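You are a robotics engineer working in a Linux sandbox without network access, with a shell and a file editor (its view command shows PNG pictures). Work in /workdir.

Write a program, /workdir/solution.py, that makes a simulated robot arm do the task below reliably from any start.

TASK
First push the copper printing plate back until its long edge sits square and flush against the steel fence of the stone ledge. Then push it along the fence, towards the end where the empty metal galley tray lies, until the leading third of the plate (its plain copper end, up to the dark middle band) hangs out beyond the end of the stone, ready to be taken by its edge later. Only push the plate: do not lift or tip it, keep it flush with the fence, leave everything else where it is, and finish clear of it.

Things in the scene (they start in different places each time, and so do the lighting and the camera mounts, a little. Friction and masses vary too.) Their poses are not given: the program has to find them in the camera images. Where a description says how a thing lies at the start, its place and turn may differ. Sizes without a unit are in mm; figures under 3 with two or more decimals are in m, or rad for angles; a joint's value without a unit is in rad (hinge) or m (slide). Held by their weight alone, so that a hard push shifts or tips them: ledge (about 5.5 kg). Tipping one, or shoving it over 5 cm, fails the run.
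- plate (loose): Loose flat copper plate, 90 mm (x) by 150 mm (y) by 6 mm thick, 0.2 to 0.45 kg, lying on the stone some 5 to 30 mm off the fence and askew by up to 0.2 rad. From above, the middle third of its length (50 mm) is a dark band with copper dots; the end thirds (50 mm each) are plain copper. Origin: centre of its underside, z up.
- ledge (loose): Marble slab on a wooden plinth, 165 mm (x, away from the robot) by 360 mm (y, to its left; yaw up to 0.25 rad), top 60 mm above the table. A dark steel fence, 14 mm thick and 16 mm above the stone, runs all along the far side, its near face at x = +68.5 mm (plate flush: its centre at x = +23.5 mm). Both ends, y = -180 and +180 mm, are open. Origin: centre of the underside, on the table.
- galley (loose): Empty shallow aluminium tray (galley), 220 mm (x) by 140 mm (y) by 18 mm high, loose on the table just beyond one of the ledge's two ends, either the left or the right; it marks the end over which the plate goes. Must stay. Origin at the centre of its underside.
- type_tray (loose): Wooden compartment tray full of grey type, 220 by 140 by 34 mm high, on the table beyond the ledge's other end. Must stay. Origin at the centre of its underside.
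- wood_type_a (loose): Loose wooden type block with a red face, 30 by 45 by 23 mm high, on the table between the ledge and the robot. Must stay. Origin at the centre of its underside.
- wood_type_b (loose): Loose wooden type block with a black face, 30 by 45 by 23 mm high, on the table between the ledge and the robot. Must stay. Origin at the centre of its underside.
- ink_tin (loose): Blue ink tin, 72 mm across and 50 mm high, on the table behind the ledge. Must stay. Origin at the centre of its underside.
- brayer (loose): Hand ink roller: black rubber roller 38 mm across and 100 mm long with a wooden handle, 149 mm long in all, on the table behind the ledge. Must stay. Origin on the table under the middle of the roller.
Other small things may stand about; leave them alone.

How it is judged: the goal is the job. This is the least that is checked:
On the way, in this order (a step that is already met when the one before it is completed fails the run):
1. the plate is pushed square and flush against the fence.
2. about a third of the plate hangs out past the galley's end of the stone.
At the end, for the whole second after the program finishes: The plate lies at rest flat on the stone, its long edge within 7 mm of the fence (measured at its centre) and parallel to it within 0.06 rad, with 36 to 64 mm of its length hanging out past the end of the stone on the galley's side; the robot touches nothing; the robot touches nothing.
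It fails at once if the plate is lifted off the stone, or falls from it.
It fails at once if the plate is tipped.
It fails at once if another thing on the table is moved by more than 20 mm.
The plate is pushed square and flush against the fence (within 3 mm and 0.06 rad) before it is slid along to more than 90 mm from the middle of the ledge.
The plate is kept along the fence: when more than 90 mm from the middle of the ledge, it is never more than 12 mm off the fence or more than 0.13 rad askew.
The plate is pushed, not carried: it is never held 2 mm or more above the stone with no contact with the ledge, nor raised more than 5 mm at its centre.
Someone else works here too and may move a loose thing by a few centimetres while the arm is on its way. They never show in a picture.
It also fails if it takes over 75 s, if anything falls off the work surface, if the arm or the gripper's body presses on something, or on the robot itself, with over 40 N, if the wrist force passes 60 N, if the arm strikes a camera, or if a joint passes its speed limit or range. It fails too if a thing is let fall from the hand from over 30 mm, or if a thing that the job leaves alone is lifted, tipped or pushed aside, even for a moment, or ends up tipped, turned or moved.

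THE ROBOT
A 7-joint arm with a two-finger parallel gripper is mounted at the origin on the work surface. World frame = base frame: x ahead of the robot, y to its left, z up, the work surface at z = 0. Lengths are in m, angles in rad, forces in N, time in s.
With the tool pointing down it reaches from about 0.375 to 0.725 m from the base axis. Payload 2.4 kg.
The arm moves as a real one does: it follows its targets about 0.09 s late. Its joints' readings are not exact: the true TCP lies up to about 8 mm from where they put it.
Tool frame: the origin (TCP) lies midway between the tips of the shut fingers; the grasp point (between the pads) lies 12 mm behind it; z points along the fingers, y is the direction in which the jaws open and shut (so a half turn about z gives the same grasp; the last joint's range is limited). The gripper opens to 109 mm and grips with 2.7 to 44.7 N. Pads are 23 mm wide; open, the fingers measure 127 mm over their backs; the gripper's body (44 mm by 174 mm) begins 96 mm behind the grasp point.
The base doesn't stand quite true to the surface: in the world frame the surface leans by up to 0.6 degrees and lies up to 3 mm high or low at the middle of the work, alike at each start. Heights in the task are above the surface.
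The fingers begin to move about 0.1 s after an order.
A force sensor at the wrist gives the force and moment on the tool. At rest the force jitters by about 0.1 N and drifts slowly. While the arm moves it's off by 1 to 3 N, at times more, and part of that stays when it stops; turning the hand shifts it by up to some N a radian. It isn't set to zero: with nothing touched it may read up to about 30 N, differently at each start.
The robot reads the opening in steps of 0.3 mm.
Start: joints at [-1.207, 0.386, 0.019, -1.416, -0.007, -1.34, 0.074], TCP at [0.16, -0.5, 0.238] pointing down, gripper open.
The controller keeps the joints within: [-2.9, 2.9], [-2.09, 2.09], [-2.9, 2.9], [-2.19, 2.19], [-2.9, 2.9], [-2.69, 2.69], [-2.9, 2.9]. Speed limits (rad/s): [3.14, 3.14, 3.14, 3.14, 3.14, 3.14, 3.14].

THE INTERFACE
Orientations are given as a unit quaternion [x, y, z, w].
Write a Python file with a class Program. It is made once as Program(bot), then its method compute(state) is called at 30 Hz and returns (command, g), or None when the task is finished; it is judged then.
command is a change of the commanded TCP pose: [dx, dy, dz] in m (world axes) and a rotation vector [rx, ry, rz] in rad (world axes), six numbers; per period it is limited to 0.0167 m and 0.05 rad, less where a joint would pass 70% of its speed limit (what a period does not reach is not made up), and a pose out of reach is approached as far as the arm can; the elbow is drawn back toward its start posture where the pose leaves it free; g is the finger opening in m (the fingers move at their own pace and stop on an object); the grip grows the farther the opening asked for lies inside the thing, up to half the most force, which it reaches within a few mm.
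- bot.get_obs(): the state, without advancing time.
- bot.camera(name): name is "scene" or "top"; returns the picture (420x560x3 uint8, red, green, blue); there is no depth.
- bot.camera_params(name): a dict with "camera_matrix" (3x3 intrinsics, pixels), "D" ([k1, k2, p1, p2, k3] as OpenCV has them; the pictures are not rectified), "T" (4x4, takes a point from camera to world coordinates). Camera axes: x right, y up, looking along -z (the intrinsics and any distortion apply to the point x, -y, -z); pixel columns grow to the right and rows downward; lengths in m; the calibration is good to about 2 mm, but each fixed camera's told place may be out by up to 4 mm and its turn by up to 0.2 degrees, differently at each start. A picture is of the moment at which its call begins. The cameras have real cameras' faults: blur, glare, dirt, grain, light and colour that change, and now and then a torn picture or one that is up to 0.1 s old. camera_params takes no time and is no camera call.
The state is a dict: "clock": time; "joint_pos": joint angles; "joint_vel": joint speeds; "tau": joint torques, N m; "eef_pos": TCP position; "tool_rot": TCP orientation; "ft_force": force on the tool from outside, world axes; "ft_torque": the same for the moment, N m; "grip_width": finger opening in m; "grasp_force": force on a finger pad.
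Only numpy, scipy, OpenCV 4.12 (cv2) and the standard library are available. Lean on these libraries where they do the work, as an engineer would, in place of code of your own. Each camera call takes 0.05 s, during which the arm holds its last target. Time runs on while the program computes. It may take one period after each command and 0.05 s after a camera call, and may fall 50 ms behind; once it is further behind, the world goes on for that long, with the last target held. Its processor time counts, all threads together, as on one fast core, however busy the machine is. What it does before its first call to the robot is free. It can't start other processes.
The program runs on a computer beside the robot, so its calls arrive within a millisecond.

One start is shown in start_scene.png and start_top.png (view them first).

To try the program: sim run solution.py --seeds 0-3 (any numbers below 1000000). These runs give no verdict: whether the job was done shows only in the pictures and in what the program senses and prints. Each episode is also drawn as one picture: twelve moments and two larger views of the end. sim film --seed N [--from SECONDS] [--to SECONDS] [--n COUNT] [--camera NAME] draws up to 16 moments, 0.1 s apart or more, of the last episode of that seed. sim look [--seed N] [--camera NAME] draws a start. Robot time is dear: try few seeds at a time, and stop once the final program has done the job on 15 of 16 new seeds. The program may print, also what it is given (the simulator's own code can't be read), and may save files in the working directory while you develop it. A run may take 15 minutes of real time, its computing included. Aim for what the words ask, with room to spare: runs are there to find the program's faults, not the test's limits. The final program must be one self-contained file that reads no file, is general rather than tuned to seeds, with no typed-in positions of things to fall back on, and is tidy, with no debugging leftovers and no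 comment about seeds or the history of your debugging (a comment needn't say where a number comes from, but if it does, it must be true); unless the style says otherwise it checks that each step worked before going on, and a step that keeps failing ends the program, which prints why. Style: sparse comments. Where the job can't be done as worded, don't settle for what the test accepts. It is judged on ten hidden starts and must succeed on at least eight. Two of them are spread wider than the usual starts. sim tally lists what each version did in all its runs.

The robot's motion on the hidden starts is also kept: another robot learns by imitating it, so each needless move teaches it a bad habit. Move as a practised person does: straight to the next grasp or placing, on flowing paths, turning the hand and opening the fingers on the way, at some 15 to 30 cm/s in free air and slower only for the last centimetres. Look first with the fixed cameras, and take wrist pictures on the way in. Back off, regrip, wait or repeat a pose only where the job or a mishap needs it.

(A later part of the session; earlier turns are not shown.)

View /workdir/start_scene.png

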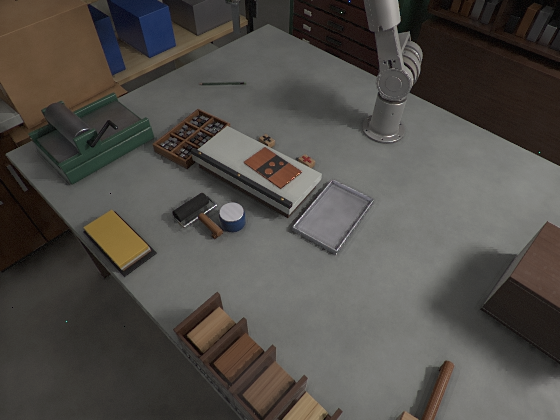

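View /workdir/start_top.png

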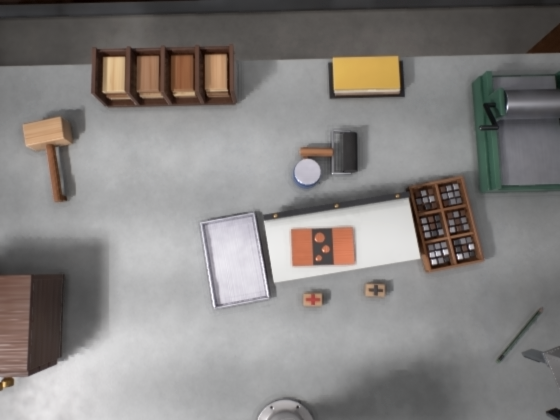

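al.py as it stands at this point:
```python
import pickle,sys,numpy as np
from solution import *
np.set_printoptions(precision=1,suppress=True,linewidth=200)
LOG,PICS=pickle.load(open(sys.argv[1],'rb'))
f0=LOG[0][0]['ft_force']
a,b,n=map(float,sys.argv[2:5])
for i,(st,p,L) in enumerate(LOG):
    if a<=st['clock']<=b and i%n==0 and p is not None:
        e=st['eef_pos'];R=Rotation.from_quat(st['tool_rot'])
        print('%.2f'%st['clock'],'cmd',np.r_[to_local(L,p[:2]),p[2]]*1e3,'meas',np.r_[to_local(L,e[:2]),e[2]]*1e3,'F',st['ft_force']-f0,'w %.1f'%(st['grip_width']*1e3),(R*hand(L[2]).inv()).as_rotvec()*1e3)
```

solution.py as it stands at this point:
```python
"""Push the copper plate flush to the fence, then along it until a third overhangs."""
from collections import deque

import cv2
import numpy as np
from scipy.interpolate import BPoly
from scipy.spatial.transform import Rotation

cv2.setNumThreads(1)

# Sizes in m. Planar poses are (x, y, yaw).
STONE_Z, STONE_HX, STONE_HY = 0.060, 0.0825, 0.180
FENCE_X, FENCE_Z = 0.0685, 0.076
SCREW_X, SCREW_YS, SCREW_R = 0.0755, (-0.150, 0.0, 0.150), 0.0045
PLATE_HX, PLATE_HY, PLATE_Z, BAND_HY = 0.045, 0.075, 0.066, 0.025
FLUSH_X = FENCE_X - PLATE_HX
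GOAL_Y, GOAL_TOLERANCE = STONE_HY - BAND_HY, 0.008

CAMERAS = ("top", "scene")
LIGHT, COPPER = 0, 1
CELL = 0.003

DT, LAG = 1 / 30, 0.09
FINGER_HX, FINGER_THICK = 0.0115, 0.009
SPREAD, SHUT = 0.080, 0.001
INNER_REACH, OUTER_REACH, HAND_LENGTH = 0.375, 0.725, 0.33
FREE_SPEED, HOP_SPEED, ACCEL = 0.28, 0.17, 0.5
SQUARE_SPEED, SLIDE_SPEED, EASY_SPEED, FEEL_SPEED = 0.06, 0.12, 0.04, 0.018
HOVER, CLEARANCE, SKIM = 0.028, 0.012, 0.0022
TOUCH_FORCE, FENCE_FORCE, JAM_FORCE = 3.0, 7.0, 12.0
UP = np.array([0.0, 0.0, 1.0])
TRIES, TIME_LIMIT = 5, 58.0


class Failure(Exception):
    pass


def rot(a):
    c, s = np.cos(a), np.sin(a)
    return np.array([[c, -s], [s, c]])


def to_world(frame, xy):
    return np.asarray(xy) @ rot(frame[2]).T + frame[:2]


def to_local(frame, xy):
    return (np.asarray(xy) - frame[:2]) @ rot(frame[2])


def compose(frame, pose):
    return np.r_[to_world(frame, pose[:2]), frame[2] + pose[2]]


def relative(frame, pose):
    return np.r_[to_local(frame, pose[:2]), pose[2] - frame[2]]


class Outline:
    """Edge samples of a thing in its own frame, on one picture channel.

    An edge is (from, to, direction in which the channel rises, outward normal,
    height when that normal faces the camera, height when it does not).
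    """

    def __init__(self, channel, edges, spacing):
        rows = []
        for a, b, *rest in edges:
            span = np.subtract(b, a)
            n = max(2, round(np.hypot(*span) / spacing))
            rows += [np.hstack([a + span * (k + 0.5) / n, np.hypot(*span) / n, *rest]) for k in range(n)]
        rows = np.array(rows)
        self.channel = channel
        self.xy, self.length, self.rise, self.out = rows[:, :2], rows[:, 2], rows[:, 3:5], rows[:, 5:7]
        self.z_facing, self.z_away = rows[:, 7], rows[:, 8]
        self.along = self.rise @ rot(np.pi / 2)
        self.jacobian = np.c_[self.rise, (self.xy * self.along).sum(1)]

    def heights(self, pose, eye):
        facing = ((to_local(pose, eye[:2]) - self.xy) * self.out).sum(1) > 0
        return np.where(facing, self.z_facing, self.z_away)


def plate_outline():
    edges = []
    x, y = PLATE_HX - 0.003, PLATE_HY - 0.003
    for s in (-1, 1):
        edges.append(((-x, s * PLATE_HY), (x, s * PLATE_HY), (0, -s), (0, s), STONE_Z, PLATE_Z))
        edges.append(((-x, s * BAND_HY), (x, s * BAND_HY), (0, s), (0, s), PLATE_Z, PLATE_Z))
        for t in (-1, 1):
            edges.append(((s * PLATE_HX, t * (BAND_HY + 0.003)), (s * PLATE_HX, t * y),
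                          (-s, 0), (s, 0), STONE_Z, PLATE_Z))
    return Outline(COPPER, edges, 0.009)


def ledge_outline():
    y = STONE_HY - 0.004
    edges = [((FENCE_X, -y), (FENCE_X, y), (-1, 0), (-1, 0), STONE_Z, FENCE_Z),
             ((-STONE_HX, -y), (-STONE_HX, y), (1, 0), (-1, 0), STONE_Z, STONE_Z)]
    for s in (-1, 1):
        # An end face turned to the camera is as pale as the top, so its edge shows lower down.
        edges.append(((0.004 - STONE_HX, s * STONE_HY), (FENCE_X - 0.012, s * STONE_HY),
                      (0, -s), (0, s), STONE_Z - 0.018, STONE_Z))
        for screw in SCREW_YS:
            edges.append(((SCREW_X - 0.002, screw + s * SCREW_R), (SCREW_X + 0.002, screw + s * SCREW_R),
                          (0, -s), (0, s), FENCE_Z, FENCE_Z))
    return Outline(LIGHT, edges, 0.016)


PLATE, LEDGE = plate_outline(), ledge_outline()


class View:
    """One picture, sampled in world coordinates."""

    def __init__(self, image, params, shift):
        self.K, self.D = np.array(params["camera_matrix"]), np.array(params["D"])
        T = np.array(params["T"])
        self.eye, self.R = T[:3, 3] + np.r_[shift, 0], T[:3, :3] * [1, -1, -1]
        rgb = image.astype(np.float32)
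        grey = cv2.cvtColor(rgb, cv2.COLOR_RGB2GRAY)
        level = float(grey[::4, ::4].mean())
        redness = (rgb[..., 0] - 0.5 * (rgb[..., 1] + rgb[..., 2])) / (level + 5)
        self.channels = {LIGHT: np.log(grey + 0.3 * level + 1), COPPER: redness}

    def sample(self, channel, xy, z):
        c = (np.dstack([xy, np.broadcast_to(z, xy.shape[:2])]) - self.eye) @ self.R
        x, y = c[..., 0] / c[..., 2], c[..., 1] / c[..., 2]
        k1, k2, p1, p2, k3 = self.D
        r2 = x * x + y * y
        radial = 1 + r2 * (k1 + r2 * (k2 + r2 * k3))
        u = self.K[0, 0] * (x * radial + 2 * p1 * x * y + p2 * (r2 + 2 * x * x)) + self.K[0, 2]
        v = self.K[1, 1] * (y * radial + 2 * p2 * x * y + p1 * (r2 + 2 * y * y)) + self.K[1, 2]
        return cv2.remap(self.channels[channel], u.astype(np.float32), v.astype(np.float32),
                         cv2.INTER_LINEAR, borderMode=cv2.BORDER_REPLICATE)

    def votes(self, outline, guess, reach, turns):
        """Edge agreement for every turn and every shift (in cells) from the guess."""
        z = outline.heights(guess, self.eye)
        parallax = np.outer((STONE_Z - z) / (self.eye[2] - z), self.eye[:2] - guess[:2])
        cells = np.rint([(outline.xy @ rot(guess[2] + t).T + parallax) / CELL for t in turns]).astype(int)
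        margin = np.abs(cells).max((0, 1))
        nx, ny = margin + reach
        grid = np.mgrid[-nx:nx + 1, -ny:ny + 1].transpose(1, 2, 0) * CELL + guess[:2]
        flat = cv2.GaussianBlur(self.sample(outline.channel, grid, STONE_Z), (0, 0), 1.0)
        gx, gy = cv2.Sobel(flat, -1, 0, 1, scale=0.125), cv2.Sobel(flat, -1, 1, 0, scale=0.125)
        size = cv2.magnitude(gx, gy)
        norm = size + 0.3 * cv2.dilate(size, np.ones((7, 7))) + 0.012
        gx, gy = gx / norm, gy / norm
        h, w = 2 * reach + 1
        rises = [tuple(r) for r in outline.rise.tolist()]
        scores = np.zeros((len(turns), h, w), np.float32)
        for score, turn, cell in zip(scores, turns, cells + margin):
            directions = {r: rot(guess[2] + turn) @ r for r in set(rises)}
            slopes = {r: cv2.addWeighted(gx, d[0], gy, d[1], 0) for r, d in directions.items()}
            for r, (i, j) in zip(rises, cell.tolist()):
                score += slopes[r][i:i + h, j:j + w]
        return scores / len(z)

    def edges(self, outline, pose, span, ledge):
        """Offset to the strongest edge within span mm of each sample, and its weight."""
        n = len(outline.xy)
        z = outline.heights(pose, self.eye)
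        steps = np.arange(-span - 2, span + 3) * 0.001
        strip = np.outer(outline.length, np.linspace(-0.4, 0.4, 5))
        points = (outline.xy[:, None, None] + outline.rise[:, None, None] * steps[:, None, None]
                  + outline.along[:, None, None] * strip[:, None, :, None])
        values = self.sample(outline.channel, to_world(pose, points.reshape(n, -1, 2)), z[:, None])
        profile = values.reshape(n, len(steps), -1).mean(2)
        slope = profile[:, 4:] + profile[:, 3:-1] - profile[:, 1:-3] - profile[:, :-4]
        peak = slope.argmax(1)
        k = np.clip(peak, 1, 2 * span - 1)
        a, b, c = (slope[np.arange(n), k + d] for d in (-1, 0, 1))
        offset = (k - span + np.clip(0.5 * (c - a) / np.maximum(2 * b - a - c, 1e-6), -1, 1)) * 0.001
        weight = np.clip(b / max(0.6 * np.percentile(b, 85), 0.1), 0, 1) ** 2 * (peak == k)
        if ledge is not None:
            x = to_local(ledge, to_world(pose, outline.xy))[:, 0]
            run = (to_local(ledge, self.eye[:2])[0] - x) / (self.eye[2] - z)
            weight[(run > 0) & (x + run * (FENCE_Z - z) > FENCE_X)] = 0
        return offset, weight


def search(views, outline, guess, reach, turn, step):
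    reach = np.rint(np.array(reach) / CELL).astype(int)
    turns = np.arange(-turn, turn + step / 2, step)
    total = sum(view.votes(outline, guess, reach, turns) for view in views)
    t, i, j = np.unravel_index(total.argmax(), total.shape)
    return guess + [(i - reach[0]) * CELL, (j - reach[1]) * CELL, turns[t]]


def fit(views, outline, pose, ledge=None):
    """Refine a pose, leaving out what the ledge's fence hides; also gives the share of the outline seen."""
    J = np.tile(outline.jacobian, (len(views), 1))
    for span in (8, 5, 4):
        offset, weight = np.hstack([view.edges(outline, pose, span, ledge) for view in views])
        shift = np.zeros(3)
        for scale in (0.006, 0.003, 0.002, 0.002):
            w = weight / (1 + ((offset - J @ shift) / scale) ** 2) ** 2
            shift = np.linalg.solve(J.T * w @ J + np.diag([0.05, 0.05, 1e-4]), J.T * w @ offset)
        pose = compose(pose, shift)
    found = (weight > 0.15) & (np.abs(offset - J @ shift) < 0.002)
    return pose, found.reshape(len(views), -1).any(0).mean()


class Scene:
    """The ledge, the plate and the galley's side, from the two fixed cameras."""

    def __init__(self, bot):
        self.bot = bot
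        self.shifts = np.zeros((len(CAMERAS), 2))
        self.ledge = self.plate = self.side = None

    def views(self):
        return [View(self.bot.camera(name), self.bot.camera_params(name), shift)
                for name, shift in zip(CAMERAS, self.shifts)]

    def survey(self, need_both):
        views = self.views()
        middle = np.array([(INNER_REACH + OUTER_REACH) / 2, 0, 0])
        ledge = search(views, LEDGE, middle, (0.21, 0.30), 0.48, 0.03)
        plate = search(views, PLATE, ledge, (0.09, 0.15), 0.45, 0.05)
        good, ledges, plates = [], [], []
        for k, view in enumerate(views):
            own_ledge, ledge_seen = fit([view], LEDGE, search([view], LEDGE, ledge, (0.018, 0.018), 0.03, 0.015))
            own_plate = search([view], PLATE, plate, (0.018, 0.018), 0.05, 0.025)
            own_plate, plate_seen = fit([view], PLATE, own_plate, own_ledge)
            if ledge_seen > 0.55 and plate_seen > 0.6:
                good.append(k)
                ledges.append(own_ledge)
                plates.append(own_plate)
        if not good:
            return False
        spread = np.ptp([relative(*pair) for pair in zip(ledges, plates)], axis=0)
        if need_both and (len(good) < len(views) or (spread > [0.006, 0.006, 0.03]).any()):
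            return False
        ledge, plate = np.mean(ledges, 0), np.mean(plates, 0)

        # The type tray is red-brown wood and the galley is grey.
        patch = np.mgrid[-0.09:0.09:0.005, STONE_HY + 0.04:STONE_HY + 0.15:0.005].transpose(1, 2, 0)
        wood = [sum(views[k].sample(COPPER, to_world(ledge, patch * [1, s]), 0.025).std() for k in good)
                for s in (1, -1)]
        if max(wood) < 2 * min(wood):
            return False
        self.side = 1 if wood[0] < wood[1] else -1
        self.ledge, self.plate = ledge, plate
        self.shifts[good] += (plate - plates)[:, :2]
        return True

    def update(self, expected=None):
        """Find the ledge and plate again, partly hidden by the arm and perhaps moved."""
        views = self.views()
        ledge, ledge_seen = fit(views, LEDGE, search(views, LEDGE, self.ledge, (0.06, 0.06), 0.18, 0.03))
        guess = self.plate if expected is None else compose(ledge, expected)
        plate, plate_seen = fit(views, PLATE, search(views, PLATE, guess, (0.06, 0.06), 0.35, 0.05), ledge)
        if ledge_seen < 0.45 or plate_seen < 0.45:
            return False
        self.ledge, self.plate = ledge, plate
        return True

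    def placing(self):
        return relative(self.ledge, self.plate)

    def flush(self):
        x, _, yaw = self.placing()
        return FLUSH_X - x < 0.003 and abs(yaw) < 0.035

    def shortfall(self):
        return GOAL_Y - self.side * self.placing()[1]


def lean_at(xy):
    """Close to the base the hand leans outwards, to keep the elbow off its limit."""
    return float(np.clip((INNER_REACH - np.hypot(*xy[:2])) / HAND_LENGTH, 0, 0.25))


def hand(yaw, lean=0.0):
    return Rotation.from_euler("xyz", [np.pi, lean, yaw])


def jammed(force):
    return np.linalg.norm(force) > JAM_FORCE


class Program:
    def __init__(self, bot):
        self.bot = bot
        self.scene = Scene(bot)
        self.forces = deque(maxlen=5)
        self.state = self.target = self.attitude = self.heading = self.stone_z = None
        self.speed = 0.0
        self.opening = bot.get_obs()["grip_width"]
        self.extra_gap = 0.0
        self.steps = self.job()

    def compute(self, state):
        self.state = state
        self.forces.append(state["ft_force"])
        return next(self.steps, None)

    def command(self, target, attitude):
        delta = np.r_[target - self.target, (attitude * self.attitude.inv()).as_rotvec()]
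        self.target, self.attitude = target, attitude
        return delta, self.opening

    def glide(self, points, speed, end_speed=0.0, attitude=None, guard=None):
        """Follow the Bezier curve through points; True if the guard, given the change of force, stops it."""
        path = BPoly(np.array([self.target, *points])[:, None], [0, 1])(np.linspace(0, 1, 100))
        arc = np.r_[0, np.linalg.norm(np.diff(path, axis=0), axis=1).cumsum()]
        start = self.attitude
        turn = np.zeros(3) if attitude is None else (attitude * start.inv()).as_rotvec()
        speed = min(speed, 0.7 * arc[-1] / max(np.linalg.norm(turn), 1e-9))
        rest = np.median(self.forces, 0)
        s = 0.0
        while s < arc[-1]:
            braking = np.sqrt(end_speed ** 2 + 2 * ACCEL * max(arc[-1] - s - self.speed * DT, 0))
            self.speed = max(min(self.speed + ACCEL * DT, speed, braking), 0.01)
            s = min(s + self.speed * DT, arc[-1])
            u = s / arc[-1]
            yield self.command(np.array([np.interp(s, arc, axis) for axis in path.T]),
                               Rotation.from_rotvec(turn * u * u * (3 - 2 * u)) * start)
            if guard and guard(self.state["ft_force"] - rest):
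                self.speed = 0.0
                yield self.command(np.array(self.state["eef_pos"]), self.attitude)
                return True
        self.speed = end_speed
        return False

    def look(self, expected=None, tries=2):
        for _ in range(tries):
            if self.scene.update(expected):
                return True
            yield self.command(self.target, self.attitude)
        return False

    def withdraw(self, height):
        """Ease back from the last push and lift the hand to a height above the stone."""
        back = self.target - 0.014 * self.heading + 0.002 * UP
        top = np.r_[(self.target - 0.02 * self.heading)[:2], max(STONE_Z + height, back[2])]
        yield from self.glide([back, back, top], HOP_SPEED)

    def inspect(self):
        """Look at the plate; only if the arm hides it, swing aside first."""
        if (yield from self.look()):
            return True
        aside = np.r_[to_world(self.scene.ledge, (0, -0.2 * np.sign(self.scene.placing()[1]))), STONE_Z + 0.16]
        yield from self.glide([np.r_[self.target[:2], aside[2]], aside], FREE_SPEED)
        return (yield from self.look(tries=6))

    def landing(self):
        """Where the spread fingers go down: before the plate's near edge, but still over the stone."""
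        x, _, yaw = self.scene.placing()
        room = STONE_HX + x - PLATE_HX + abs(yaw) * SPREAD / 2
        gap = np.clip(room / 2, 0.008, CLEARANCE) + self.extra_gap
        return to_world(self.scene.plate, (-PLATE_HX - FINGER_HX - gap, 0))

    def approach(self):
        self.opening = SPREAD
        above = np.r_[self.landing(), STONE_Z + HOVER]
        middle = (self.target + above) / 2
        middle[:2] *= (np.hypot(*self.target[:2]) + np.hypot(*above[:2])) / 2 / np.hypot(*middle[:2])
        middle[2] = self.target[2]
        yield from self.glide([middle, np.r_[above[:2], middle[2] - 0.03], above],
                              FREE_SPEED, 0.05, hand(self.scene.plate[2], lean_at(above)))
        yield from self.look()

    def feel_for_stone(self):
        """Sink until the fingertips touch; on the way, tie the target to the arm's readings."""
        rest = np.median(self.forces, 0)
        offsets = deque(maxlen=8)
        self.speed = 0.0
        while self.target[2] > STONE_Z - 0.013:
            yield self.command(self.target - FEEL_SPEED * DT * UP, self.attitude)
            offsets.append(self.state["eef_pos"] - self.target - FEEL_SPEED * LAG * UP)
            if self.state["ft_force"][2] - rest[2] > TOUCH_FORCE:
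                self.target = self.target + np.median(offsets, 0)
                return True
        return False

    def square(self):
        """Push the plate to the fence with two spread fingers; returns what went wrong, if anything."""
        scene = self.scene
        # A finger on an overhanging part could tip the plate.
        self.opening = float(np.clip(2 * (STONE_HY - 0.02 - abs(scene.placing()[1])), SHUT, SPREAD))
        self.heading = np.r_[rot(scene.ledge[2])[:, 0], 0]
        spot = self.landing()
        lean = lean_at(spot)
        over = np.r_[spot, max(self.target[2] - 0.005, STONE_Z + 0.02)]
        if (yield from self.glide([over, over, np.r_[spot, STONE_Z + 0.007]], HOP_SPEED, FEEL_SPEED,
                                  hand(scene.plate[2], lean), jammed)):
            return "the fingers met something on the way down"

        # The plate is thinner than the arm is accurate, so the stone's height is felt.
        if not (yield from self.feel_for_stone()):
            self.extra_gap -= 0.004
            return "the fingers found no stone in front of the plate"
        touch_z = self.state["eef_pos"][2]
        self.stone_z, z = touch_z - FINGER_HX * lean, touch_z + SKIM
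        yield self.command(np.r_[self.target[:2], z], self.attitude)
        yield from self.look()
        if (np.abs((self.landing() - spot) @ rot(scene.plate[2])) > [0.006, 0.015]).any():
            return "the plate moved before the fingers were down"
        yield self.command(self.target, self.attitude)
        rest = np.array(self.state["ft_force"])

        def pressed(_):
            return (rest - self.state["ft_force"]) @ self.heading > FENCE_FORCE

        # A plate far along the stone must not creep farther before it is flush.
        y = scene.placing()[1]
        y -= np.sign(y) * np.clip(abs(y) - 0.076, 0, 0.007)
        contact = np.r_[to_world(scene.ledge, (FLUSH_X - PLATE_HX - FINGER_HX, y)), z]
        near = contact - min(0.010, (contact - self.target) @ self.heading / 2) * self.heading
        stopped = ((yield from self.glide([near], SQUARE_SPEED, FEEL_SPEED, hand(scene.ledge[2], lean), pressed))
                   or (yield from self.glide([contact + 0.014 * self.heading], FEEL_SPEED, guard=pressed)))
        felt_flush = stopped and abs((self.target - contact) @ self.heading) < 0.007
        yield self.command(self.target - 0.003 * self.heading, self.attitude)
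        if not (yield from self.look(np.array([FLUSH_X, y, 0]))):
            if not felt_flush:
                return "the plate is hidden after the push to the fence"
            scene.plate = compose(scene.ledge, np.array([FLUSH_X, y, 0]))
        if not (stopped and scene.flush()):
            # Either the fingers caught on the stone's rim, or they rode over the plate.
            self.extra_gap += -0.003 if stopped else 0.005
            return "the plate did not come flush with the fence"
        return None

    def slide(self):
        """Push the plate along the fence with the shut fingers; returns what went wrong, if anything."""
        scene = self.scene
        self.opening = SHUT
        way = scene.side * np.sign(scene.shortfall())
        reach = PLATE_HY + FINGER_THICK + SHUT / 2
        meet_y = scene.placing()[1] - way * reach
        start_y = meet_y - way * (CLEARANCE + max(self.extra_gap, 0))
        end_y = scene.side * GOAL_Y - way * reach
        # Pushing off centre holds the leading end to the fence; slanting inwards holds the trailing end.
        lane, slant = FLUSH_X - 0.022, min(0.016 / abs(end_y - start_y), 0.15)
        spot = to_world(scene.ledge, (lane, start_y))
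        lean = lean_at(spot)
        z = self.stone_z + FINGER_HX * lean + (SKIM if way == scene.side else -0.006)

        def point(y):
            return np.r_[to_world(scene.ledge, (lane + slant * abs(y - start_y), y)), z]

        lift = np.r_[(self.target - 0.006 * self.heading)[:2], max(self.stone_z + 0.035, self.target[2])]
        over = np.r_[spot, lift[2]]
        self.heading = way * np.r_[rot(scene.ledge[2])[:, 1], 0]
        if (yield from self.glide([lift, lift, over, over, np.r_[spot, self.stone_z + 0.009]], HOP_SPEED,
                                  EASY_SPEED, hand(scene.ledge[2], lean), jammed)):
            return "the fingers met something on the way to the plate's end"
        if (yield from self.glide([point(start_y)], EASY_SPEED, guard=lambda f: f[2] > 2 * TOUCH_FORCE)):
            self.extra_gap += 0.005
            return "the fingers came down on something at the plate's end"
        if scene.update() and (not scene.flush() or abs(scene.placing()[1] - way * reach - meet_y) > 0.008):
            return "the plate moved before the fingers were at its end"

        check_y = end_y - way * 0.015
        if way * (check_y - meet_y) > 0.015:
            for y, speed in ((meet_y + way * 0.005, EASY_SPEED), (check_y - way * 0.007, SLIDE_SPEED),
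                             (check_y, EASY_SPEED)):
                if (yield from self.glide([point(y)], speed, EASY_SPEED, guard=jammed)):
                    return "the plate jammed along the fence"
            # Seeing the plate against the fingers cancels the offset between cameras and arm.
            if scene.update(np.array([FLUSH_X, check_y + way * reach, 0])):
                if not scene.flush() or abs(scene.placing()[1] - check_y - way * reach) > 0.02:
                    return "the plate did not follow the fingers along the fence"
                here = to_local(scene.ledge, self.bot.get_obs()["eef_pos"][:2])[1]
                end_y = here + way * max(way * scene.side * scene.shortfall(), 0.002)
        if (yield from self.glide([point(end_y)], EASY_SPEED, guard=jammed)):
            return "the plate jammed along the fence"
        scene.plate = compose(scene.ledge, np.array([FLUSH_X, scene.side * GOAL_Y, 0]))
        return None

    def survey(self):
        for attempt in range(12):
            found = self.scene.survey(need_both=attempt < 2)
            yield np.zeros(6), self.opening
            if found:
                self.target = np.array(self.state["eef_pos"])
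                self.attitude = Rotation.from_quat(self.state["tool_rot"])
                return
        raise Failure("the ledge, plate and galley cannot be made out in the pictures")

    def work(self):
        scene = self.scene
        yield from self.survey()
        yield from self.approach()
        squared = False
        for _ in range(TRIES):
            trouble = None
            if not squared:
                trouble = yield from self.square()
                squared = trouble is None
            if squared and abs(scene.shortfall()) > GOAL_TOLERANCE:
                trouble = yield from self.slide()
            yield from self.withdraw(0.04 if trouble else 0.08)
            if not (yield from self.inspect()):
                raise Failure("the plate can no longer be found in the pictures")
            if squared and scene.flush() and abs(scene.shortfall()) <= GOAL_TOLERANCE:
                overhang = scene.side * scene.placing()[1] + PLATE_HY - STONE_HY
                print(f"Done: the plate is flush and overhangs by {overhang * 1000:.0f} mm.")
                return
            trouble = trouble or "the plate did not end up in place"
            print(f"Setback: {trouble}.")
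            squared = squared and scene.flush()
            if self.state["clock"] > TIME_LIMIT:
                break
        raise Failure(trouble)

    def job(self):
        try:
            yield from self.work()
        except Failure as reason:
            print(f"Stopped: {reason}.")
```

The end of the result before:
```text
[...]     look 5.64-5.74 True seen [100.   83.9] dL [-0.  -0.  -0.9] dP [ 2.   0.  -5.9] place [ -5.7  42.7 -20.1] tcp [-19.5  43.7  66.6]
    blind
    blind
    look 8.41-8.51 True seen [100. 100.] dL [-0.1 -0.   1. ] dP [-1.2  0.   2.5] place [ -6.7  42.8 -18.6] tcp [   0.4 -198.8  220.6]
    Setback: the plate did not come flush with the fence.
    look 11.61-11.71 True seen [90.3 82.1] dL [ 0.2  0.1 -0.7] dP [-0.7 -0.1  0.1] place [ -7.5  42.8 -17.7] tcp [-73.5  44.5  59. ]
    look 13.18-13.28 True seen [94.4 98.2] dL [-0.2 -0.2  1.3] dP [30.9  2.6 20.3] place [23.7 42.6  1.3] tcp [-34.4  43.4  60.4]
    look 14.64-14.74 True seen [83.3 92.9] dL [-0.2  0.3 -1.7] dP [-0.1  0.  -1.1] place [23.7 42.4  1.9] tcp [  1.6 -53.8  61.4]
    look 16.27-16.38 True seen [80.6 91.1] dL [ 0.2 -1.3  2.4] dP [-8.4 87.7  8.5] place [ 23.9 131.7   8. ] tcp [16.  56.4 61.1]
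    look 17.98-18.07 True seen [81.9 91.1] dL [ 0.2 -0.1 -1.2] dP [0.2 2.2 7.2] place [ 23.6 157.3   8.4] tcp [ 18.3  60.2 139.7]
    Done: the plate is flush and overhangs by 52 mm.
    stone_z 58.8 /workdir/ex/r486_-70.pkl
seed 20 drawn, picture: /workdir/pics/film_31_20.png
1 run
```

```bash
cd /workdir; python3 - <<'E'
s=open('solution.py').read()
s=s.replace("HOVER, CLEARANCE, SKIM = 0.028, 0.012, 0.0022","HOVER, SKIM, SIDE_GAP, END_GAP = 0.028, 0.0022, 0.012, 0.015")
s=s.replace("0.008, CLEARANCE)","0.008, SIDE_GAP)").replace("(CLEARANCE + max","(END_GAP + max")
open('solution.py','w').write(s)
E
cat solution.py hooks.py > dev.py; sim run dev.py --seeds 3-10 | cut -c1-170
```

```text
seed 3: ran (13.19 s, 0.09 s of it while the program computed)
  peaks (forces smoothed over 0.04 s; joint_speed as a share of its limit): {'wrist_N': 12.03, 'joint_speed': 0.18}
  printed:
    survey 0.23 1 [ 492.   -14.4 -170.1] [-16.7  47.  -38.9] [ 162.4 -498.8  235.9]
    look 3.09-3.19 True seen [88.9 94.6] dL [ 0.1 -0.   0.6] dP [-0.6  0.1  1.5] place [-17.4  47.1 -38. ] tcp [-87.6  49.6  91.9]
    look 4.29-4.39 True seen [88.9 98.2] dL [ 0.   0.  -0.2] dP [ 0.   0.1 -0.5] place [-17.4  47.1 -38.2] tcp [-87.7  47.8  58.8]
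    look 5.89-5.99 True seen [ 91.7 100. ] dL [-0.4 -0.2  1.9] dP [40.  -6.9 41.5] place [23.6 47.3  1.3] tcp [-37.8  46.   60.4]
    look 7.56-7.66 True seen [94.4 91.1] dL [-0.   0.4 -1.3] dP [ 0.1 -0.   0.4] place [23.8 46.9  3. ] tcp [  2.8 -72.1 100. ]
    Setback: the fingers met something on the way to the plate's end.
    look 8.49-8.59 True seen [93.1 91.1] dL [ 0.1 -0.1  0.5] dP [-0.1 -0.1 -1.1] place [23.6 46.9  1.4] tcp [  1.5 -55.2  61.2]
    look 10.16-10.26 True seen [86.1 82.1] dL [-0.2 -0.6  2.1] dP [14.5 83.7  6.3] place [ 24.2 132.5   5.6] tcp [16.2 54.5 60.9]
    look 11.79-11.89 True seen [86.1 82.1] dL [ 0.  -0.1 -1.5] dP [0.7 0.8 0.3] place [ 23.8 156.1   1.7] tcp [ 18.2  55.4 139.7]
    Done: the plate is flush and overhangs by 51 mm.
    stone_z 58.6 /workdir/ex/r491_-14.pkl
seed 4: ran (12.4 s, 0.1 s of it while the program computed)
  peaks (forces smoothed over 0.04 s; joint_speed as a share of its limit): {'wrist_N': 9.33, 'joint_speed': 0.16}
  printed:
    survey 0.23 1 [ 534.3  -50.8 -162.4] [-16.4  21.7  90.8] [ 162.4 -498.8  236. ]
    look 2.93-3.03 True seen [93.1 91.1] dL [0.2 0.  0.5] dP [-0.8  0.1 -1.3] place [-17.5  21.6  89. ] tcp [-87.8  15.6  92. ]
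    look 4.13-4.23 True seen [86.1 91.1] dL [ 0.  -0.   0.1] dP [-0.1 -0.   0.5] place [-17.6  21.6  89.4] tcp [-88.2  13.9  58.9]
    look 6.00-6.10 True seen [93.1 92.9] dL [-0.4  0.1 -1. ] dP [ 40.3  -6.5 -91.4] place [23.7 21.6 -1. ] tcp [-33.3  21.6  60.3]
    look 7.47-7.57 True seen [90.3 91.1] dL [ 0.2 -0.   2.4] dP [ 0.2 -0.3  5.7] place [23.8 21.3  2.3] tcp [  0.6 -78.9  61.3]
    look 9.33-9.43 True seen [87.5 83.9] dL [-0.4  0.  -2.5] dP [ 18.  108.9  -2.4] place [ 24.3 131.9   2.5] tcp [16.4 54.1 61. ]
    look 11.00-11.10 True seen [88.9 87.5] dL [ 0.1 -0.1  0.3] dP [0.9 1.2 5.2] place [ 24.1 156.4   4.9] tcp [ 18.   56.3 139.7]
    Done: the plate is flush and overhangs by 51 mm.
    stone_z 58.6 /workdir/ex/r534_-50.pkl
seed 5: ran (12.97 s, 0.07 s of it while the program computed)
  peaks (forces smoothed over 0.04 s; joint_speed as a share of its limit): {'wrist_N': 10.75, 'joint_speed': 0.17}
  printed:
    survey 0.20 -1 [ 500.5   55.5 -227.6] [ -3.2  64.7 -63.7] [ 162.4 -498.8  235.9]
    look 3.43-3.53 True seen [94.4 87.5] dL [ 0.8 -0.2  0.8] dP [-0.6  0.2  0.3] place [ -4.6  64.7 -64.1] tcp [-75.2  67.7  91.5]
    look 4.63-4.73 True seen [91.7 89.3] dL [ 0.1 -0.   0.2] dP [-0.1  0.1 -0.4] place [ -4.7  64.8 -64.7] tcp [-75.   66.2  58.7]
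    look 6.13-6.23 True seen [84.7 91.1] dL [-0.5  0.1  0.4] dP [26.6 -5.4 60.8] place [23.  65.5 -4.2] tcp [-37.8  67.3  59.9]
    look 7.60-7.70 True seen [87.5 91.1] dL [-0.4 -0.1  3.1] dP [ 1.3 -0.3  0.9] place [24.9 65.7 -6.4] tcp [  3.2 163.6  61.4]
    look 10.20-10.30 True seen [84.7 82.1] dL [ 0.6  0.5 -5.3] dP [ -48.8 -202.8   -5. ] place [  22.4 -143.4   -6.2] tcp [ 16.1 -54.5  60.9]
    look 11.57-11.67 True seen [86.1 89.3] dL [ 0.1 -0.1  0.6] dP [-1.1 -3.1  1.4] place [  23.  -158.3    0.8] tcp [ 16.4 -45.7 139.8]
    Done: the plate is flush and overhangs by 53 mm.
    stone_z 58.5 /workdir/ex/r500_55.pkl
seed 6: ran (12.22 s, 0.09 s of it while the program computed)
  peaks (forces smoothed over 0.04 s; joint_speed as a share of its limit): {'wrist_N': 10.07, 'joint_speed': 0.17}
  printed:
    survey 0.23 -1 [525.4 110.  -83.2] [-20.  -20.4 -71.9] [ 162.4 -498.8  235.9]
    look 3.29-3.39 True seen [100.   96.4] dL [ 0.2  0.1 -0.6] dP [-0.4  0.1  0.3] place [-20.5 -20.5 -71. ] tcp [-90.1 -15.9  91.9]
    look 4.49-4.59 True seen [95.8 96.4] dL [ 0.  -0.1  0.2] dP [-0.  -0.1  2.4] place [-20.6 -20.5 -68.8] tcp [-89.5 -18.2  58.7]
    look 6.12-6.22 True seen [ 95.8 100. ] dL [-0.5 -0.  -0.3] dP [43.3 -4.6 70.6] place [ 23.4 -21.4   2. ] tcp [-37.7 -20.9  60.2]
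    look 7.59-7.69 True seen [81.9 98.2] dL [ 0.1 -0.3 -0.4] dP [ 0.1  0.1 -3.5] place [ 23.4 -21.1  -1. ] tcp [ 1.9 76.1 61.4]
    look 9.49-9.59 True seen [84.7 87.5] dL [-0.6  0.8 -4. ] dP [ -10.4 -122.     0.8] place [  24.5 -144.2    3.9] tcp [ 16.8 -54.2  61.1]
    look 10.82-10.93 True seen [88.9 89.3] dL [ 0.1 -0.   0.6] dP [ 1.  -2.4  4. ] place [  24.5 -157.3    3.4] tcp [ 16.2 -44.8 139.8]
    Done: the plate is flush and overhangs by 52 mm.
    stone_z 58.6 /workdir/ex/r525_109.pkl
seed 7: ran (12.72 s, 0.12 s of it while the program computed)
  peaks (forces smoothed over 0.04 s; joint_speed as a share of its limit): {'wrist_N': 10.18, 'joint_speed': 0.19}
  printed:
    survey 0.26 1 [470.1 143.7 161.6] [-11.4  18.9 119.8] [ 162.4 -498.8  235.9]
    look 3.39-3.49 True seen [100.   82.1] dL [ 0.5  0.1 -0.9] dP [-1.  -0.3 -2.9] place [-12.9  18.8 117.8] tcp [-83.3  10.9  92. ]
    look 4.59-4.69 True seen [97.2 82.1] dL [ 0.   0.  -0.1] dP [0.3 0.1 0. ] place [-12.6  18.8 117.9] tcp [-84.6  11.1  59. ]
    look 6.33-6.42 True seen [93.1 92.9] dL [-0.4 -0.1  1.8] dP [  35.     4.6 -112.5] place [23.2 17.8  3.5] tcp [-34.   17.1  60.6]
    look 7.79-7.89 True seen [80.6 87.5] dL [ 0.3  0.1 -0.4] dP [ 1.  -0.1  0.4] place [23.8 17.5  4.3] tcp [  1.5 -85.1  61.2]
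    look 9.69-9.79 True seen [70.8 78.6] dL [-0.3 -0.1  0. ] dP [-17.5 112.3 -10.8] place [ 24.9 131.2  -6.5] tcp [17.1 52.6 60.9]
    look 11.32-11.43 True seen [81.9 80.4] dL [ 0.4 -0.  -2.6] dP [ 1.   0.7 -4.7] place [ 23.9 155.7  -2.1] tcp [ 18.3  53.6 140. ]
    Done: the plate is flush and overhangs by 51 mm.
    stone_z 58.3 /workdir/ex/r470_143.pkl
seed 8: ran (12.04 s, 0.14 s of it while the program computed)
  peaks (forces smoothed over 0.04 s; joint_speed as a share of its limit): {'wrist_N': 14.6, 'joint_speed': 0.17}
  printed:
    survey 0.28 1 [473.7 -45.7 -67.1] [ -6.1  -2.1 -95.7] [ 162.4 -498.8  235.9]
    look 2.84-2.94 True seen [95.8 82.1] dL [0.1 0.1 0.6] dP [-1.   0.3 -4.9] place [  -7.2   -2.  -101.2] tcp [-77.1   4.6  92. ]
    look 4.04-4.14 True seen [90.3 89.3] dL [ 0.1  0.  -0.1] dP [ 0.3 -0.1  3.2] place [ -6.9  -2.1 -98. ] tcp [-78.4   3.4  59. ]
    look 5.47-5.58 True seen [ 91.7 100. ] dL [-0.2  0.1 -0.4] dP [ 29.8  -2.8 100. ] place [23.2 -3.   2.4] tcp [-38.   -2.9  60.7]
    look 6.94-7.04 True seen [81.9 91.1] dL [-0.1  0.6 -1.9] dP [ 0.6  0.  -2.5] place [23.9 -3.5  1.8] tcp [   1.1 -104.    61.5]
    look 9.04-9.14 True seen [63.9 85.7] dL [ 0.1 -1.8  6. ] dP [  9.1 135.6   5.2] place [ 24.3 134.1   0.9] tcp [16.5 55.6 61.2]
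    look 10.64-10.74 True seen [77.8 85.7] dL [-0.1 -0.  -0.5] dP [0.5 0.9 4.4] place [ 23.9 156.    4.9] tcp [ 17.9  55.9 139.8]
    Done: the plate is flush and overhangs by 51 mm.
    stone_z 58.8 /workdir/ex/r473_-45.pkl
seed 9: ran (12.12 s, 0.08 s of it while the program computed)
  peaks (forces smoothed over 0.04 s; joint_speed as a share of its limit): {'wrist_N': 13.36, 'joint_speed': 0.17}
  printed:
    survey 0.22 1 [488.6  -0.8 -45.3] [-10.1  -4.9   0.2] [ 162.4 -498.8  236. ]
    look 2.92-3.02 True seen [100.   76.8] dL [ 1.6  0.3 -3. ] dP [-0.4  0.1  5. ] place [-12.1  -5.2   8.2] tcp [-83.2  -5.3  91.8]
    look 4.12-4.22 True seen [95.8 78.6] dL [ 0.  -0.   0.2] dP [-0.2 -0.  -4.1] place [-12.3  -5.2   3.9] tcp [-83.7  -6.9  58.9]
    look 5.65-5.75 True seen [88.9 91.1] dL [-0.4  0.1 -1.5] dP [35.8 -1.2 -3.3] place [24.  -4.6  2.1] tcp [-37.6  -5.8  60.5]
    look 7.12-7.22 True seen [88.9 91.1] dL [0.3 0.1 2. ] dP [-0.1 -0.2  3.5] place [23.6 -5.   3.6] tcp [   0.4 -105.7   61.4]
    look 9.18-9.28 True seen [70.8 78.6] dL [-0.3 -0.4 -2.6] dP [  6.8 140.6   0.7] place [ 23.6 136.2   6.9] tcp [16.6 54.3 61.1]
    look 10.72-10.82 True seen [80.6 82.1] dL [ 0.1 -0.3  0.3] dP [ 0.1 -0.2  4.9] place [ 23.5 155.1   4.6] tcp [ 17.5  52.1 139.7]
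    Done: the plate is flush and overhangs by 50 mm.
    stone_z 58.7 /workdir/ex/r488_0.pkl
seed 10: ran (11.63 s, 0.07 s of it while the program computed)
  peaks (forces smoothed over 0.04 s; joint_speed as a share of its limit): {'wrist_N': 15.29, 'joint_speed': 0.17}
  printed:
    survey 0.20 1 [457.5 -59.1 168.3] [  1.   31.  -26.1] [ 162.4 -498.8  235.9]
    look 2.73-2.83 True seen [93.1 91.1] dL [ 0.2  0.  -0.6] dP [-0.5 -0.1  3.9] place [  0.2  30.9 -21.5] tcp [-70.4  33.7  92. ]
    look 3.93-4.03 True seen [87.5 89.3] dL [-0.  -0.   0.1] dP [-0.1 -0.  -1.9] place [  0.1  31.  -23.5] tcp [-71.5  31.8  59.1]
    look 5.40-5.50 True seen [94.4 98.2] dL [-0.3 -0.   0.7] dP [22.7  5.  26.6] place [23.6 32.1  2.4] tcp [-35.7  30.6  60.6]
    look 6.87-6.97 True seen [91.7 91.1] dL [0.1 0.1 0.1] dP [ 0.2 -0.1  0.4] place [23.7 31.9  2.7] tcp [  0.4 -68.6  61.5]
    look 8.63-8.73 True seen [90.3 89.3] dL [ 0.  -0.4 -0.6] dP [-16.9 100.6   2.6] place [ 23.9 134.4   5.9] tcp [15.7 54.8 61.2]
    look 10.23-10.33 True seen [88.9 91.1] dL [ 0.2  0.1 -0.7] dP [0.1 1.5 8. ] place [ 23.6 156.4   8.7] tcp [ 17.4  54.5 139.9]
    Done: the plate is flush and overhangs by 51 mm.
    stone_z 58.8 /workdir/ex/r457_-59.pkl
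seed 3 drawn, picture: /workdir/pics/film_39_3.png
seed 4 drawn, picture: /workdir/pics/film_39_4.png
seed 5 drawn, picture: /workdir/pics/film_39_5.png
seed 6 drawn, picture: /workdir/pics/film_39_6.png
seed 7 drawn, picture: /workdir/pics/film_39_7.png
seed 8 drawn, picture: /workdir/pics/film_39_8.png
seed 9 drawn, picture: /workdir/pics/film_39_9.png
seed 10 drawn, picture: /workdir/pics/film_39_10.png
8 run
```

```bash
cd /workdir; python3 al.py ex/r491_-14.pkl 5.55 6.3 1 | cut -c1-100; echo; python3 al.py ex/r457_-59.pkl 3.8 5.7 1| cut -c1-100; python3 - <<'E'
import pickle,glob,numpy as np
for f in sorted(glob.glob('ex/r*.pkl')):
    L,_=pickle.load(open(f,'rb'));F=np.array([l[0]['ft_force'] for l in L]);t=np.array([l[0]['clock'] for l in L])
    n=np.linalg.norm(F-np.median(F[t>3],0),axis=1);print(f,round(t[n.argmax()],2),n.max().round(1),'late',n[t>t[-1]-3.5].max().round(1))
E
```

```text
5.56 cmd [-37.6  47.1  60.8] meas [-39.5  45.6  60.9] F [-0.9  0.  -0.2] w 80.1 [-3.4 -3.  -4.9]
5.59 cmd [-37.   47.1  60.8] meas [-38.9  45.6  60.9] F [-1.1  0.1 -0.2] w 80.1 [-3.4 -3.  -4.9]
5.62 cmd [-36.4  47.1  60.8] meas [-38.3  45.7  60.9] F [-1.  -0.1 -0.2] w 80.1 [-3.4 -3.  -4.8]
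5.66 cmd [-35.8  47.1  60.8] meas [-38.1  45.7  60.9] F [-2.6  0.2  1. ] w 80.1 [-3.4 -1.8 -5.2]
5.69 cmd [-35.2  47.1  60.8] meas [-38.1  45.7  60.9] F [-3.8  0.5  2.5] w 80.1 [-3.4 -0.5 -5.2]
5.72 cmd [-34.6  47.1  60.8] meas [-38.1  45.7  60.9] F [-4.8  0.4  4.2] w 80.1 [-3.4  0.8 -5.1]
5.76 cmd [-34.   47.1  60.8] meas [-38.1  45.7  60.8] F [-6.   1.   5.5] w 80.1 [-3.5  2.1 -5.1]
5.79 cmd [-33.4  47.1  60.8] meas [-38.1  45.7  60.8] F [-7.6  1.1  6.8] w 80.1 [-3.5  3.4 -5.1]
5.83 cmd [-38.   45.7  60.8] meas [-38.   45.7  60.8] F [-8.4  1.4  7.9] w 80.1 [-3.5  4.7 -5.1]
5.86 cmd [-41.   45.7  60.8] meas [-38.   45.7  60.8] F [-9.4  1.4  9.7] w 80.1 [-3.4  5.8 -5.1]
5.89 cmd [-40.7  46.1  61.4] meas [-37.6  46.1  60.7] F [-8.   2.   8.6] w 80.1 [-3.3  5.1 -7. ]
6.03 cmd [-40.9  46.1  62.4] meas [-38.2  45.9  60.3] F [-0.6  0.  -0.4] w 80.1 [-3.3 -4.6 -6.7]
6.06 cmd [-41.2  46.1  64.1] meas [-38.6  45.8  60.3] F [-1.  -0.1 -0.3] w 80.1 [-3.2 -4.2 -6.8]
6.09 cmd [-41.6  46.1  66.3] meas [-38.8  45.7  60.7] F [-0.4  0.2 -0.6] w 80.1 [-3.1 -4.4 -6.9]
6.12 cmd [-42.   45.9  69. ] meas [-39.   45.5  61.5] F [-0.4 -0.1 -0.8] w 78.4 [-2.9 -4.8 -7.3]
6.16 cmd [-42.5  45.6  72.3] meas [-39.2  45.3  62.8] F [-0.3 -0.3 -0.6] w 75.1 [-2.7 -5.8 -7.8]
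6.19 cmd [-42.7  44.8  76.1] meas [-40.2  44.7  64.5] F [-0.1 -0.2 -0.5] w 70.9 [-2.9 -4.5 -8.2]
6.22 cmd [-42.5  42.9  80.1] meas [-41.8  43.8  66.9] F [-1.1 -0.  -1.2] w 66.4 [-3.5 -1.6 -8.8]
6.26 cmd [-41.6  39.5  83.6] meas [-43.3  42.9  70. ] F [-1.6  0.8 -0.3] w 61.7 [-4.1  1.6 -8.9]
6.29 cmd [-39.8  35.   86.3] meas [-43.6  42.3  73.6] F [-0.9  0.4 -0.7] w 56.9 [-4.1  1.2 -8.3]

3.80 cmd [-68.3  32.4  55.6] meas [-71.3  31.7  60.2] F [ 0.4 -1.   0.7] w 80.1 [ -2.1  -4.1 -24.6]
3.83 cmd [-68.3  32.4  55. ] meas [-71.3  31.6  59.6] F [ 0.6 -0.9  0.3] w 80.1 [ -2.1  -4.1 -24.7]
3.87 cmd [-68.3  32.4  54.4] meas [-71.3  31.6  59. ] F [ 0.1 -1.   0.2] w 80.1 [ -2.1  -4.2 -24.8]
3.90 cmd [-71.3  31.7  61. ] meas [-71.3  31.6  58.8] F [-0.8 -0.2 14.9] w 80.1 [ -1.8  -4.3 -25.1]
3.93 cmd [-71.3  31.7  61. ] meas [-71.3  31.6  58.8] F [-1.3 -0.3 20.3] w 80.1 [ -1.9  -4.6 -24.5]
4.07 cmd [-70.7  31.7  61. ] meas [-72.2  31.9  59.1] F [ 0.4 -0.4 -0.3] w 80.1 [ -1.6  -2.2 -25.4]
4.10 cmd [-69.6  31.6  61. ] meas [-72.9  32.   59.2] F [ 0.5 -0.2 -0.5] w 80.1 [ -1.7   0.  -25.4]
4.13 cmd [-67.9  31.6  61. ] meas [-73.6  32.   59.4] F [-0.6 -0.5 -0.3] w 80.1 [ -1.9   2.1 -25.6]
4.17 cmd [-65.9  31.6  61. ] meas [-72.9  31.7  59.8] F [-0.2 -0.5 -0. ] w 80.1 [ -2.   1. -26.]
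4.20 cmd [-63.9  31.5  61. ] meas [-71.6  31.3  60.5] F [-0.2 -0.6  0.2] w 80.1 [ -2.2  -0.8 -26.3]
4.23 cmd [-61.9  31.4  61. ] meas [-69.8  31.   60.9] F [-0.2 -0.3  0.1] w 80.1 [ -2.3  -2.3 -26.3]
4.27 cmd [-59.9  31.4  61. ] meas [-67.7  30.7  61.2] F [ 0.1 -0.2  0. ] w 80.1 [ -2.3  -3.3 -25.7]
4.30 cmd [-57.9  31.3  61. ] meas [-65.6  30.6  61.3] F [-0.3 -0.3  0.4] w 80.1 [ -2.3  -4.  -24.4]
4.33 cmd [-55.9  31.3  61. ] meas [-63.4  30.7  61.4] F [-0.3 -0.4  0.2] w 80.1 [ -2.2  -4.4 -22.3]
4.37 cmd [-53.9  31.2  61. ] meas [-61.2  30.7  61.4] F [-0.  -0.8 -0.6] w 80.1 [ -2.2  -4.6 -20. ]
4.40 cmd [-51.9  31.2  61. ] meas [-59.1  30.7  61.4] F [ 0.1 -0.8  0.1] w 80.1 [ -2.1  -4.7 -17.7]
4.43 cmd [-49.9  31.1  61. ] meas [-57.3  30.7  61.4] F [-0.4 -1.6  0.4] w 80.1 [ -2.2  -4.  -20.2]
4.47 cmd [-47.9  31.1  61. ] meas [-55.5  30.7  61.3] F [-0.7 -1.6  0.7] w 80.1 [ -2.3  -3.7 -11.3]
4.50 cmd [-46.  31.  61.] meas [-53.3  30.7  61.3] F [-0.9 -1.1  0.3] w 80.1 [ -2.1  -3.8 -10.8]
4.53 cmd [-44.8  31.   61. ] meas [-51.2  30.7  61.3] F [-0.8 -1.2  0.4] w 80.1 [ -2.1  -4.  -10.1]
4.57 cmd [-43.8  31.   61. ] meas [-49.1  30.7  61.3] F [-0.6 -1.4  0.5] w 80.1 [-2.1 -4.2 -8.5]
4.60 cmd [-43.2  31.   61. ] meas [-47.1  30.7  61.2] F [ 0.5 -1.5  0. ] w 80.1 [-2.  -4.4 -6.9]
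4.63 cmd [-43.  31.  61.] meas [-45.6  30.8  61.2] F [-0.1 -0.9  0.2] w 80.1 [-2.  -4.6 -5.8]
4.67 cmd [-42.4  31.   61. ] meas [-44.4  30.8  61.2] F [-0.2 -1.   0. ] w 80.1 [-1.9 -4.6 -5.1]
4.70 cmd [-41.8  31.   61. ] meas [-43.7  30.8  61.2] F [-0.3 -1.2 -0.1] w 80.1 [-1.9 -4.5 -4.7]
4.73 cmd [-41.2  31.   61. ] meas [-43.3  30.8  61.2] F [-0.4 -1.   0.1] w 80.1 [-2.  -4.1 -4.5]
4.77 cmd [-40.6  31.   61. ] meas [-42.8  30.8  61.1] F [-0.9 -0.7  0. ] w 80.1 [-2.  -3.8 -4.2]
4.80 cmd [-40.  31.  61.] meas [-42.3  30.8  61.1] F [-0.7 -0.9  0.4] w 80.1 [-2.1 -3.8 -3.9]
4.83 cmd [-39.4  31.   61. ] meas [-41.7  30.8  61.1] F [-0.4 -0.8  0.7] w 80.1 [-2.  -3.9 -3.6]
4.87 cmd [-38.8  31.   61. ] meas [-41.   30.8  61.1] F [-0.4 -0.6  0.2] w 80.1 [-2.  -4.  -3.5]
4.90 cmd [-38.2  31.   61. ] meas [-40.4  30.8  61.1] F [-0.8 -0.7  0.2] w 80.1 [-2.  -4.  -3.4]
4.93 cmd [-37.6  31.   61. ] meas [-39.8  30.8  61.1] F [-0.3 -0.7  0. ] w 80.1 [-2.  -4.  -3.3]
4.97 cmd [-37.  31.  61.] meas [-39.2  30.8  61.1] F [-0.3 -0.7  0. ] w 80.1 [-2.  -4.  -3.1]
5.00 cmd [-36.4  31.   61. ] meas [-38.6  30.8  61.1] F [-0.5 -0.7  0.2] w 80.1 [-2.  -4.1 -3. ]
5.03 cmd [-35.8  31.   61. ] meas [-38.   30.8  61.1] F [-0.7 -1.3  0.1] w 80.1 [-2.  -4.1 -2.8]
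5.07 cmd [-35.2  31.   61. ] meas [-37.4  30.8  61.1] F [-0.2 -1.2 -0.1] w 80.1 [-2.  -4.1 -2.6]
5.10 cmd [-34.6  31.   61. ] meas [-36.7  30.8  61.1] F [-0.5 -0.9 -0.1] w 80.1 [-2.  -4.1 -2.4]
5.13 cmd [-34.  31.  61.] meas [-36.1  30.8  61.1] F [-0.7 -0.8 -0.1] w 80.1 [-2.  -4.1 -2.3]
5.17 cmd [-33.4  31.   61. ] meas [-35.8  30.8  61.1] F [-1.6 -1.2  0.9] w 80.1 [-2.1 -3.4 -2. ]
5.20 cmd [-32.8  31.   61. ] meas [-35.8  30.8  61.1] F [-2.4 -0.9  2.1] w 80.1 [-2.2 -2.1 -2.1]
5.23 cmd [-32.2  31.   61. ] meas [-35.7  30.8  61.1] F [-3.5 -1.2  3.4] w 80.1 [-2.3 -0.8 -2.2]
5.27 cmd [-31.6  31.   61. ] meas [-35.7  30.8  61. ] F [-4.7 -1.2  4.4] w 80.1 [-2.4  0.4 -2.3]
5.30 cmd [-31.  31.  61.] meas [-35.7  30.8  61. ] F [-5.7 -1.3  5.9] w 80.1 [-2.5  1.7 -2.4]
5.33 cmd [-35.7  30.8  60.9] meas [-35.7  30.8  60.9] F [-6.7 -1.   6.5] w 80.1 [-2.5  2.9 -2.5]
5.37 cmd [-38.7  30.8  60.9] meas [-35.7  30.7  60.9] F [-7.3 -0.7  7.3] w 80.1 [-2.6  4.  -2.6]
5.40 cmd [-38.5  30.8  61.5] meas [-35.4  30.8  60.8] F [-5.8 -1.1  5.8] w 80.1 [-2.5  3.4 -3. ]
5.53 cmd [-38.7  30.8  62.6] meas [-36.   30.6  60.6] F [ 0.2 -0.6 -0.2] w 80.1 [-1.7 -5.7 -4.1]
5.57 cmd [-39.   30.8  64.2] meas [-36.4  30.6  60.7] F [-0.3 -0.5 -0.2] w 80.1 [-1.6 -5.5 -4.2]
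5.60 cmd [-39.4  30.7  66.4] meas [-36.6  30.5  61.1] F [ 0.2 -0.5 -0. ] w 80.1 [-1.6 -5.8 -4.3]
5.63 cmd [-39.8  30.6  69.2] meas [-36.8  30.5  61.9] F [ 0.2 -0.7 -0.2] w 78.4 [-1.6 -6.3 -4.3]
5.67 cmd [-40.3  30.3  72.4] meas [-37.2  30.5  63.1] F [ 0.9 -0.3 -0.7] w 75.1 [-1.6 -7.2 -4.3]
5.70 cmd [-40.6  29.5  76.2] meas [-38.6  30.6  64.8] F [ 0.4 -0.5 -0.7] w 70.9 [-1.5 -5.1 -4.3]
ex/r438_-38.pkl 4.12 14.5 late 2.3
ex/r455_-20.pkl 3.79 13.9 late 2.2
ex/r457_-59.pkl 3.93 20.4 late 1.9
ex/r470_143.pkl 6.29 11.6 late 2.1
ex/r471_76.pkl 4.57 12.7 late 1.7
ex/r473_-45.pkl 4.04 19.3 late 2.1
ex/r473_-64.pkl 3.81 19.1 late 1.6
ex/r486_-70.pkl 11.61 16.4 late 2.6
ex/r488_0.pkl 4.12 17.8 late 2.5
ex/r491_-14.pkl 4.29 16.4 late 3.0
ex/r500_55.pkl 6.1 12.1 late 1.8
ex/r510_74.pkl 4.58 12.2 late 2.6
ex/r512_-77.pkl 4.05 12.2 late 1.8
ex/r525_109.pkl 4.49 12.5 late 2.2
ex/r534_-50.pkl 4.13 13.5 late 2.4
ex/r535_-65.pkl 4.12 11.4 late 2.1
ex/r549_82.pkl 4.77 13.1 late 2.3
ex/r574_15.pkl 4.51 12.6 late 2.1
```

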